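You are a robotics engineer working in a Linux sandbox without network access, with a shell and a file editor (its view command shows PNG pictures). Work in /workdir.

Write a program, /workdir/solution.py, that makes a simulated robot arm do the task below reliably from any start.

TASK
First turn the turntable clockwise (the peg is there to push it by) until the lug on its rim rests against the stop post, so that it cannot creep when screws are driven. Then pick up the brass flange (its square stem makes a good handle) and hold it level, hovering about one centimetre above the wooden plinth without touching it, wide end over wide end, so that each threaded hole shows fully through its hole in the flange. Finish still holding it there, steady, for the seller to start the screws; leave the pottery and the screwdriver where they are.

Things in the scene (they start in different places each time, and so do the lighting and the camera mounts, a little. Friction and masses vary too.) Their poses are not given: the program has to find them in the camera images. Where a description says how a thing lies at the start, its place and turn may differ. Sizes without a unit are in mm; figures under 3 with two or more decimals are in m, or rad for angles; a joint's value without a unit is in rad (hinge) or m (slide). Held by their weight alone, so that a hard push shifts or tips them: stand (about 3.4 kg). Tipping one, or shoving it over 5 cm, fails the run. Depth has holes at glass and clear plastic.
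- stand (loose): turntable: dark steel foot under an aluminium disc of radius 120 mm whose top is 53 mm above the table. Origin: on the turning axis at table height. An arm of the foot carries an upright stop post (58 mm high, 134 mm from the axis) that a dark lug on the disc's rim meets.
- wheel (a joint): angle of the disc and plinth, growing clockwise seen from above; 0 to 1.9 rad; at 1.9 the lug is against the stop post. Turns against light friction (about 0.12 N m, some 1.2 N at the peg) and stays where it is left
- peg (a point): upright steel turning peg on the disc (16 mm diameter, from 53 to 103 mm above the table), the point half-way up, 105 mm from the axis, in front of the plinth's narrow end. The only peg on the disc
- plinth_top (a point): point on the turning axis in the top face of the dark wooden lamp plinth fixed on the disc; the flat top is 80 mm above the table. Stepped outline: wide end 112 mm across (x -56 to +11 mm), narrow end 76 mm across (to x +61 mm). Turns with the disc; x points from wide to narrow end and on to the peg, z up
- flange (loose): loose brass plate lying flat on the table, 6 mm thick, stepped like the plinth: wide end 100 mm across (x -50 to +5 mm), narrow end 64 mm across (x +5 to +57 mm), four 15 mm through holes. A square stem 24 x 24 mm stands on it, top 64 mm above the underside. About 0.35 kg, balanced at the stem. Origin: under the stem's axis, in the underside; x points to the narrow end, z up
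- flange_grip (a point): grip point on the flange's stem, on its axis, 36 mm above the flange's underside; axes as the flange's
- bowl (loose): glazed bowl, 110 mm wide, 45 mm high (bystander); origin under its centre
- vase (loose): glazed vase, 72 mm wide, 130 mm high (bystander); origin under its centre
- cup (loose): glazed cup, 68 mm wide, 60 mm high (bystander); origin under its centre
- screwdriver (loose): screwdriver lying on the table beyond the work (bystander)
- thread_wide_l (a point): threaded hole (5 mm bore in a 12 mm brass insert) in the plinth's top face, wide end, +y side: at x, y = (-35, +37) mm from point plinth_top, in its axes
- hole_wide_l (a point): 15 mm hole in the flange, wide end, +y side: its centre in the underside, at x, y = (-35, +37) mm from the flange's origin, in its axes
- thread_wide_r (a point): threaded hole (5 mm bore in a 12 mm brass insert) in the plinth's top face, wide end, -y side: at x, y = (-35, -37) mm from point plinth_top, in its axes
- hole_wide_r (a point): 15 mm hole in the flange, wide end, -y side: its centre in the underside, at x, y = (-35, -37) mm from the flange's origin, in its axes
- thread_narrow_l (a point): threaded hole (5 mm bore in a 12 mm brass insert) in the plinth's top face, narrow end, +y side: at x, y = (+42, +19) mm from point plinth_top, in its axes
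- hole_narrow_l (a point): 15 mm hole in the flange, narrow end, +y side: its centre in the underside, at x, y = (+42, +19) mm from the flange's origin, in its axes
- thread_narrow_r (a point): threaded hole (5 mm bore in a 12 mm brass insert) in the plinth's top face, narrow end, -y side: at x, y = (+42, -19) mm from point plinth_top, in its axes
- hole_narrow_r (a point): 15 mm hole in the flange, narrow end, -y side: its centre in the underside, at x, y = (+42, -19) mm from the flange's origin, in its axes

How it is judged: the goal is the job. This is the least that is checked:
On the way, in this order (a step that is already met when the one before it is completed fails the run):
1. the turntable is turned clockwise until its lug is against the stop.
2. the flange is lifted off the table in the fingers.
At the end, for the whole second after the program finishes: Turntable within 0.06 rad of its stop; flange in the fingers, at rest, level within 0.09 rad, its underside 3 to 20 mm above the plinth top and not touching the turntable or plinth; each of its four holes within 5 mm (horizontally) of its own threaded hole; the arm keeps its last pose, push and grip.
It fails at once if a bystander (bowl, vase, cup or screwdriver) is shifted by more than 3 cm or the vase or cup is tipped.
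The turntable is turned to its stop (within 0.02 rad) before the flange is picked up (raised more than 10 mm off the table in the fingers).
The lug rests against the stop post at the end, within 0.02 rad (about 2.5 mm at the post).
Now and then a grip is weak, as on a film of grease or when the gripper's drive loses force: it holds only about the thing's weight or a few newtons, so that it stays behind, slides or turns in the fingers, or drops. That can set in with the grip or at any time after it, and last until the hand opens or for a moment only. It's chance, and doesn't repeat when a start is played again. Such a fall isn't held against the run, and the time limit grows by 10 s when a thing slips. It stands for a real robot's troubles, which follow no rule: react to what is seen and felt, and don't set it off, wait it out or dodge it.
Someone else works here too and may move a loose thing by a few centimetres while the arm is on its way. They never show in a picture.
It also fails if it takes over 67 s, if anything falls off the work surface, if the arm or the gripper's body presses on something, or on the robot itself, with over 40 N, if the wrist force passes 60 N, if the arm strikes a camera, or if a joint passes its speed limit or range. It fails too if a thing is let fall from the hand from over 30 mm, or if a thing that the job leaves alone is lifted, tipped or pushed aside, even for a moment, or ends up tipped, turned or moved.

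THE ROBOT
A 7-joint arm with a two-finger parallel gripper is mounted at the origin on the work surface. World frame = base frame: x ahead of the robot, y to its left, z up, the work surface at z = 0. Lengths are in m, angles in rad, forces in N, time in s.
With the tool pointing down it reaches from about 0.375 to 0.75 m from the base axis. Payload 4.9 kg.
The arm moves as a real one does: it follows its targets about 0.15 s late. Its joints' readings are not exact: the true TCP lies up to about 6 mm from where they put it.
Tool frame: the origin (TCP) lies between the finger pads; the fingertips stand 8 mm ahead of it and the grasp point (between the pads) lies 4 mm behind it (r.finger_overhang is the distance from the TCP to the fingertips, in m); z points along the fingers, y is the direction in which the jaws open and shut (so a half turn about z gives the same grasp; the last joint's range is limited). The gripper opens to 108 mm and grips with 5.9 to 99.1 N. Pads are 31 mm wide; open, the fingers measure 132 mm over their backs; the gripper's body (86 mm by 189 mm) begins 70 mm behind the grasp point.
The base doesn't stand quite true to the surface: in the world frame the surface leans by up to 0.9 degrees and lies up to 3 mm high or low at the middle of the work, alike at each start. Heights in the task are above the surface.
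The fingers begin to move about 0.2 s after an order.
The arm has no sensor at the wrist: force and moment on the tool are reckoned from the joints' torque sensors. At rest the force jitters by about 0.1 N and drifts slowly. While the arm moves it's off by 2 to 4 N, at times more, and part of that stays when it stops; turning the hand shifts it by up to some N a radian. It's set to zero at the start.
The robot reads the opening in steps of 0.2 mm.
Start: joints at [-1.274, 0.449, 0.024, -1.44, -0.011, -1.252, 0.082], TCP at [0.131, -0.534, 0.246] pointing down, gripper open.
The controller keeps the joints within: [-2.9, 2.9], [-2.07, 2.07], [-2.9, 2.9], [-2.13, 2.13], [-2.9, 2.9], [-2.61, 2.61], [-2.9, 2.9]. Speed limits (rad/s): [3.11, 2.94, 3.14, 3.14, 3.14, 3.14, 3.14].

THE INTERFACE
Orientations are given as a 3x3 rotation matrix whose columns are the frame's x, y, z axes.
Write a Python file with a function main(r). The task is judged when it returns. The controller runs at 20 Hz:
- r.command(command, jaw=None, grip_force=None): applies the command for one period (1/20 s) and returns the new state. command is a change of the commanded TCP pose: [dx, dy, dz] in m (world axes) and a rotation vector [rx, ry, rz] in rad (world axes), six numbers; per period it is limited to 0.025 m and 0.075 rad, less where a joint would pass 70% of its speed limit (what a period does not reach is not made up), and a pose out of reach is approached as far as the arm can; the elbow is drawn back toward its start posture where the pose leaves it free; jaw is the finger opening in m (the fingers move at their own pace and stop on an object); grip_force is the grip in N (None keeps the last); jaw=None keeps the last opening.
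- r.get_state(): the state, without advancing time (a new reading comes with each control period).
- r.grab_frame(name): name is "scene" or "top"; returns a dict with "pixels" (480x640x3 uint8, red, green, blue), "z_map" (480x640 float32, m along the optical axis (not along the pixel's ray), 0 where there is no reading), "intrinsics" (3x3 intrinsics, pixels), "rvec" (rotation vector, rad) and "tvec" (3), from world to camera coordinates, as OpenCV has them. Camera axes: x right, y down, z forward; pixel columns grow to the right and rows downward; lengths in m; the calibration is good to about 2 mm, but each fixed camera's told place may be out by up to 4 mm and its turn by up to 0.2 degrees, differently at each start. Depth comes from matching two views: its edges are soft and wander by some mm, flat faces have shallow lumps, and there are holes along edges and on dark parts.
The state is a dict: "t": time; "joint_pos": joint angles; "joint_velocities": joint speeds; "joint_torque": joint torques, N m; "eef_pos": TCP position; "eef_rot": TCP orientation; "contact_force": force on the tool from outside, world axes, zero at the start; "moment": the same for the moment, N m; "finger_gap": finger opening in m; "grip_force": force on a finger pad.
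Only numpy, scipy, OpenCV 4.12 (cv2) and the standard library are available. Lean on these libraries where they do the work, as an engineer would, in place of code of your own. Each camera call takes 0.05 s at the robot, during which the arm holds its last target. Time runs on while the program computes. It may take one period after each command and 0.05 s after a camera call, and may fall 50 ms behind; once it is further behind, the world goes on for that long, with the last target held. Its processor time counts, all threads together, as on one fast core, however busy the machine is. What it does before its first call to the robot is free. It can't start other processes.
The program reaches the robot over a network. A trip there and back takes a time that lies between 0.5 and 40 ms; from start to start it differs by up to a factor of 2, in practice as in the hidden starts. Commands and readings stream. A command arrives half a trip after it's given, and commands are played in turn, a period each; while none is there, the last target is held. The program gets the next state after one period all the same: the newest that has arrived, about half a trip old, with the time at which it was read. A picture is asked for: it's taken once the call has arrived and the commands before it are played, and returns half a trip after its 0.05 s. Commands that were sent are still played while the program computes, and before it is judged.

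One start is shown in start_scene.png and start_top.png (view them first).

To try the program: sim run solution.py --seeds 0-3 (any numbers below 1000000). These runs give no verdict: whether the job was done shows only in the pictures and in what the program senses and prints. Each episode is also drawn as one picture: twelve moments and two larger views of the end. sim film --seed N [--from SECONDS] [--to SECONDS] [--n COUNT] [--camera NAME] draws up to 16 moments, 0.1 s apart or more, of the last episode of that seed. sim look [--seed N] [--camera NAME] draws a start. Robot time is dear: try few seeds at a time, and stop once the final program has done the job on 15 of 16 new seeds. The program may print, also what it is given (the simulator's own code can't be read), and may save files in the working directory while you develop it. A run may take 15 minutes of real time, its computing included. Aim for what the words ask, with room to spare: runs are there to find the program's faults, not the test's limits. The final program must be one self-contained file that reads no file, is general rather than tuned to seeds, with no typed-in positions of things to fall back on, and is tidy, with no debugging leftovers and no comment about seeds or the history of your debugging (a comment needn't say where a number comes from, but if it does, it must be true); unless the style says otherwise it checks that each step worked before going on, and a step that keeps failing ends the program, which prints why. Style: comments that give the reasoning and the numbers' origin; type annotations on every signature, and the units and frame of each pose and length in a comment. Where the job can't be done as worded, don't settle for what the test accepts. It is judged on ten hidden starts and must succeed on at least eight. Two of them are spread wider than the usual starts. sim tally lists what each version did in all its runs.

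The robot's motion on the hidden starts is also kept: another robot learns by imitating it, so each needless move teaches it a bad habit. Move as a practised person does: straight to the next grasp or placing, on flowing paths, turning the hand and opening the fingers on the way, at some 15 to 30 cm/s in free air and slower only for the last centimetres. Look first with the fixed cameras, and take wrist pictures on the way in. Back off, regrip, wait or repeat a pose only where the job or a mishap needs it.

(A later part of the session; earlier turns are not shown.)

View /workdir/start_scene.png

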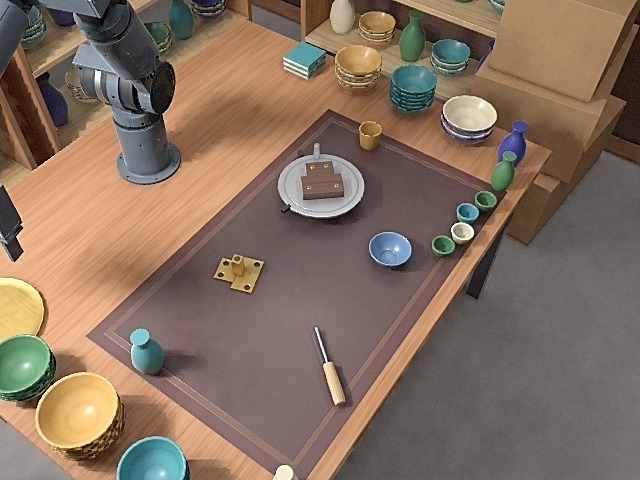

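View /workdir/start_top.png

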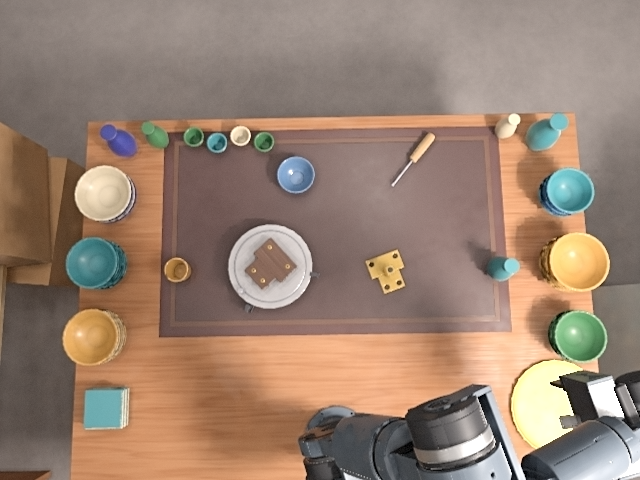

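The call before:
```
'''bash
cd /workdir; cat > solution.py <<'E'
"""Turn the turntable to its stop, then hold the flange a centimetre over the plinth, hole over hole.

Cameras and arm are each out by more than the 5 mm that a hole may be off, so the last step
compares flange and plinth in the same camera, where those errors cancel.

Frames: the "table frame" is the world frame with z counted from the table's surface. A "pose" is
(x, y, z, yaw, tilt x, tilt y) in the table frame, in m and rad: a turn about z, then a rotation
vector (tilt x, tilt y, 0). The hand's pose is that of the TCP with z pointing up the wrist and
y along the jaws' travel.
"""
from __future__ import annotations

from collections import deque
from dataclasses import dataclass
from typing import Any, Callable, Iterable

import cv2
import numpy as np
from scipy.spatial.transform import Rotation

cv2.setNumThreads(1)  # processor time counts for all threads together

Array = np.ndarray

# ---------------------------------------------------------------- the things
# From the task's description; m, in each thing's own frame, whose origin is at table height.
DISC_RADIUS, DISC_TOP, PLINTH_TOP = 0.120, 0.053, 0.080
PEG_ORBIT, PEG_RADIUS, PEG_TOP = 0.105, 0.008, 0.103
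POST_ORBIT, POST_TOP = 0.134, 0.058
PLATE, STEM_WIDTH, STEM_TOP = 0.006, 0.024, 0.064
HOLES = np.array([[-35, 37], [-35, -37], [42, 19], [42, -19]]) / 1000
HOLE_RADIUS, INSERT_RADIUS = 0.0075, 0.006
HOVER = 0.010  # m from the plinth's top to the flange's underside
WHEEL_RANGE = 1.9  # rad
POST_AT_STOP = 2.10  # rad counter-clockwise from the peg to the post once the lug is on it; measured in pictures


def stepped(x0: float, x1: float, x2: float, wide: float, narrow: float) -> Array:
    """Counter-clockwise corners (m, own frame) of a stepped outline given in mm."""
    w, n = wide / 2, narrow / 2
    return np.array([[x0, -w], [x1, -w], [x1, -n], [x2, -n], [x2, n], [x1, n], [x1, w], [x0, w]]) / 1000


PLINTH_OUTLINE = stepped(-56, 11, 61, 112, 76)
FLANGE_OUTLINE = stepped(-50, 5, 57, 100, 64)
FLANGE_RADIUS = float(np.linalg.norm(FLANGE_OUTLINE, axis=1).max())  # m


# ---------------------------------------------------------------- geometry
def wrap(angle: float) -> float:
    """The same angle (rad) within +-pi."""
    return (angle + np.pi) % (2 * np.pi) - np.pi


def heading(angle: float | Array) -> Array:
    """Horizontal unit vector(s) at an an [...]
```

```text
0 [551.44 105.16   0.    98.92] 0.328 0.314 [ 522.01 -218.76    0.    119.19    0.      0.  ] [ 520.14 -218.69   -2.48  119.28   -0.5     0.38] [ 520.42 -218.97   -1.87  119.3    -0.53    0.41] 410 0.162 0.010
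1 [541.41 -65.14   0.   122.24] 1.069 1.073 [443.93 227.33  -3.01 110.85  -1.03  -4.8 ] [442.09 229.19  -4.03 111.15  -0.55  -0.17] [442.52 228.5   -3.21 111.15  -0.56  -0.18] 533 0.298 0.024
2 [499.61 156.82   0.    71.58] 0.384 0.405 [586.16 -57.64   0.    17.17  -0.     0.  ] [585.24 -55.81  -1.94  17.02   0.26  -0.04] [585.15 -55.69  -2.11  17.02   0.23  -0.08] 392 0.143 0.010
3 [ 581.95 -196.49    0.    113.5 ] 0.756 0.766 [613.77  77.15   0.     8.1   -0.     0.  ] [612.03  79.06  -2.84   8.46  -0.56   0.17] [611.96  79.16  -3.02   8.45  -0.62   0.16] 502 0.150 0.009
4 [562.39 206.95   0.    95.91] 0.384 0.390 [ 555.03 -219.05    0.    122.33    0.      0.  ] [ 557.59 -216.72   -0.83  123.01   -0.93   -0.08] [ 557.65 -216.77   -0.69  123.     -0.93   -0.09] 464 0.137 0.009
5 [ 424.11 -217.55    0.     83.63] 0.506 0.542 [437.34 185.69  -2.65 296.5    1.49  -4.93] [433.44 184.2   -3.17 296.84  -0.85   0.15] [433.39 184.27  -3.23 296.82  -0.87   0.17] 403 0.135 0.009
6 [526.28 162.67   0.   106.54] 0.618 0.596 [ 531.06 -173.6     0.    130.11    0.      0.  ] [ 530.42 -172.46   -2.31  130.02   -0.33   -0.27] [ 530.43 -172.48   -2.28  130.02   -0.34   -0.27] 506 0.282 0.033
7 [ 558.41 -209.56    0.    101.01] 0.476 0.490 [473.34  68.78  -1.64 300.27   7.66  -1.49] [472.16  71.16  -1.85 299.86   0.02  -0.01] [471.58  71.94  -2.94 299.85   0.13   0.  ] 500 0.133 0.009
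8 [516.6  250.45   0.   146.09] 0.957 0.950 [ 521.84 -267.23    0.    301.13    0.      0.  ] [ 522.12 -268.31   -1.17  301.16   -0.29    0.29] [ 522.25 -268.41   -0.93  301.15   -0.28    0.28] 403 0.141 0.010
9 [ 445.52 -223.38    0.    103.68] 0.906 0.924 [550.55 217.41   0.   331.6    0.     0.  ] [550.22 216.77  -0.03 331.2   -0.08  -1.12] [550.23 216.78  -0.04 331.2   -0.04  -1.15] 401 0.278 0.033
10 [510.4  116.56   0.   108.83] 0.413 0.415 [ 464.54 -278.48    0.    282.72    0.     -0.  ] [ 465.46 -278.82   -0.46  283.36   -1.      0.96] [ 465.35 -278.7    -0.68  283.36   -0.99    0.97] 438 0.138 0.009
11 [487.86  78.27   0.    87.84] 0.335 0.327 [ 444.53 -225.99    0.     96.11    0.     -0.  ] [ 444.31 -226.04   -0.93   96.37   -0.42    0.07] [ 444.43 -226.15   -0.75   96.34   -0.48    0.01] 529 0.132 0.009
start scene (array([ 517.65, -218.97,   -0.74,  119.24,   -0.5 ,    0.29]), np.float64(1.0), np.float64(0.36)) [ 561.42 -259.59   90.    119.03]
gate1 scene (array([ 517.59, -218.94,   -0.87,  119.3 ,   -0.61,    0.29]), np.float64(1.0), np.float64(0.36)) [ 561.43 -259.53   90.    119.05]
stop scene (array([ 517.97, -219.27,   -0.06,  119.29,   -0.51,    0.36]), np.float64(1.0), np.float64(0.35)) [ 561.46 -259.57   90.    119.02]
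mid scene (array([ 516.83, -218.23,   -2.42,  119.32,   -0.57,    0.39]), np.float64(1.0), np.float64(0.34)) [ 561.41 -259.57   90.    119.03]
gate2 scene (array([ 517.44, -218.68,   -1.26,  119.18,   -0.4 ,    0.22]), np.float64(1.0), np.float64(0.39)) [ 561.5  -259.49   90.    118.88]
pre scene (array([ 518.75, -219.76,    1.21,  119.07,   -0.25,    0.04]), np.float64(1.0), np.float64(0.44)) [ 561.45 -259.58   90.    118.84]
gripped scene (array([ 516.87, -217.3 ,   -0.79,  119.48,   -0.4 ,    0.26]), np.float64(1.0), np.float64(0.44)) [ 559.37 -257.9    90.    118.8 ]
lifted scene (array([ 515.77, -215.96,   70.08,  119.38,   -0.19,    0.47]), np.float64(1.0), np.float64(0.43)) [ 526.09 -225.55   90.    119.21]
gate3 scene None None
hover scene None None
hover scene None None
hover scene None None
final scene None None
final scene None None
final scene None None
final scene None None
touched scene (array([550.19,  98.49,  82.66,   8.55,  -1.06,   0.72]), np.float64(0.85), np.float64(0.94)) [553.77  93.68  90.     7.76]
truth top (array([558.14,  99.35,  78.08,   7.16,  -3.56,  -5.66]), np.float64(0.87), np.float64(0.56)) [555.56  98.91  90.     7.62]
truth scene (array([548.18, 101.03,  79.15,   8.57,  -1.38,   1.09]), np.float64(0.84), np.float64(0.55)) [553.69  93.66  90.     7.54]
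start scene (array([443.95, 225.72,  -2.69, 111.12,  -0.54,  -0.25]), np.float64(0.97), np.float64(0.51)) [495.56 149.54  90.   110.98]
gate1 scene (array([444.94, 224.45,  -0.93, 111.17,  -0.49,  -0.02]), np.float64(0.99), np.float64(0.83)) [493.1  150.7   90.   110.08]
stop scene None None
mid scene None None
gate2 scene (array([444.  , 225.64,  -2.59, 111.15,  -0.54,  -0.18]), np.float64(0.97), np.float64(0.51)) [495.63 149.43  90.   111.02]
pre scene (array([444.98, 224.11,  -0.63, 111.24,  -0.46,   0.07]), np.float64(0.97), np.float64(0.56)) [494.79 149.79  90.   110.69]
gripped scene (array([443.32, 226.68,  -3.27, 111.44,  -0.84,  -0.17]), np.float64(0.97), np.float64(0.58)) [495.21 150.27  90.   110.9 ]
lifted scene (array([443.39, 227.26,  70.63, 111.15,  -0.56,  -0.86]), np.float64(0.93), np.float64(0.54)) [454.67 210.65  90.   111.18]
gate3 scene (array([538.89, -66.73, 103.77,  53.07,   1.51,   1.36]), np.float64(0.8), np.float64(0.63)) [532.51 -58.66  90.    53.07]
hover scene (array([539.43, -67.44,  86.32,  52.91,   0.82,  -0.55]), np.float64(0.86), np.float64(0.52)) [541.12 -69.97  90.    53.36]
hover scene (array([544.3 , -67.51,  86.96,  53.66,   0.53,   0.72]), np.float64(0.88), np.float64(0.47)) [546.18 -69.66  90.    53.55]
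hover scene (array([544.34, -69.45,  88.67,  53.36,   0.61,   0.67]), np.float64(0.89), np.float64(0.47)) [545.33 -70.52  90.    53.23]
final scene (array([543.71, -68.  ,  86.63,  53.58,   0.58,   0.76]), np.float64(0.9), np.float64(0.46)) [545.75 -70.37  90.    53.39]
final scene (array([543.94, -68.3 ,  87.06,  53.59,   0.52,   0.79]), np.float64(0.89), np.float64(0.47)) [545.78 -70.38  90.    53.43]
final scene (array([543.85, -68.16,  86.97,  53.59,   0.69,   0.85]), np.float64(0.89), np.float64(0.48)) [545.75 -70.35  90.    53.44]
final scene (array([544.68, -69.3 ,  88.56,  53.65,   0.51,   0.88]), np.float64(0.9), np.float64(0.46)) [545.72 -70.36  90.    53.4 ]
touched scene (array([544.98, -68.35,  78.87,  53.38,   0.35,  -0.19]), np.float64(0.89), np.float64(0.5)) [550.78 -75.51  90.    53.44]
truth top (array([543.15, -64.29,  78.43,  53.85,  -0.17,  -4.43]), np.float64(0.87), np.float64(0.64)) [541.22 -63.28  90.    53.64]
truth scene (array([545.75, -69.25,  80.06,  53.5 ,   0.28,  -0.24]), np.float64(0.85), np.float64(0.48)) [550.86 -75.59  90.    53.59]
```

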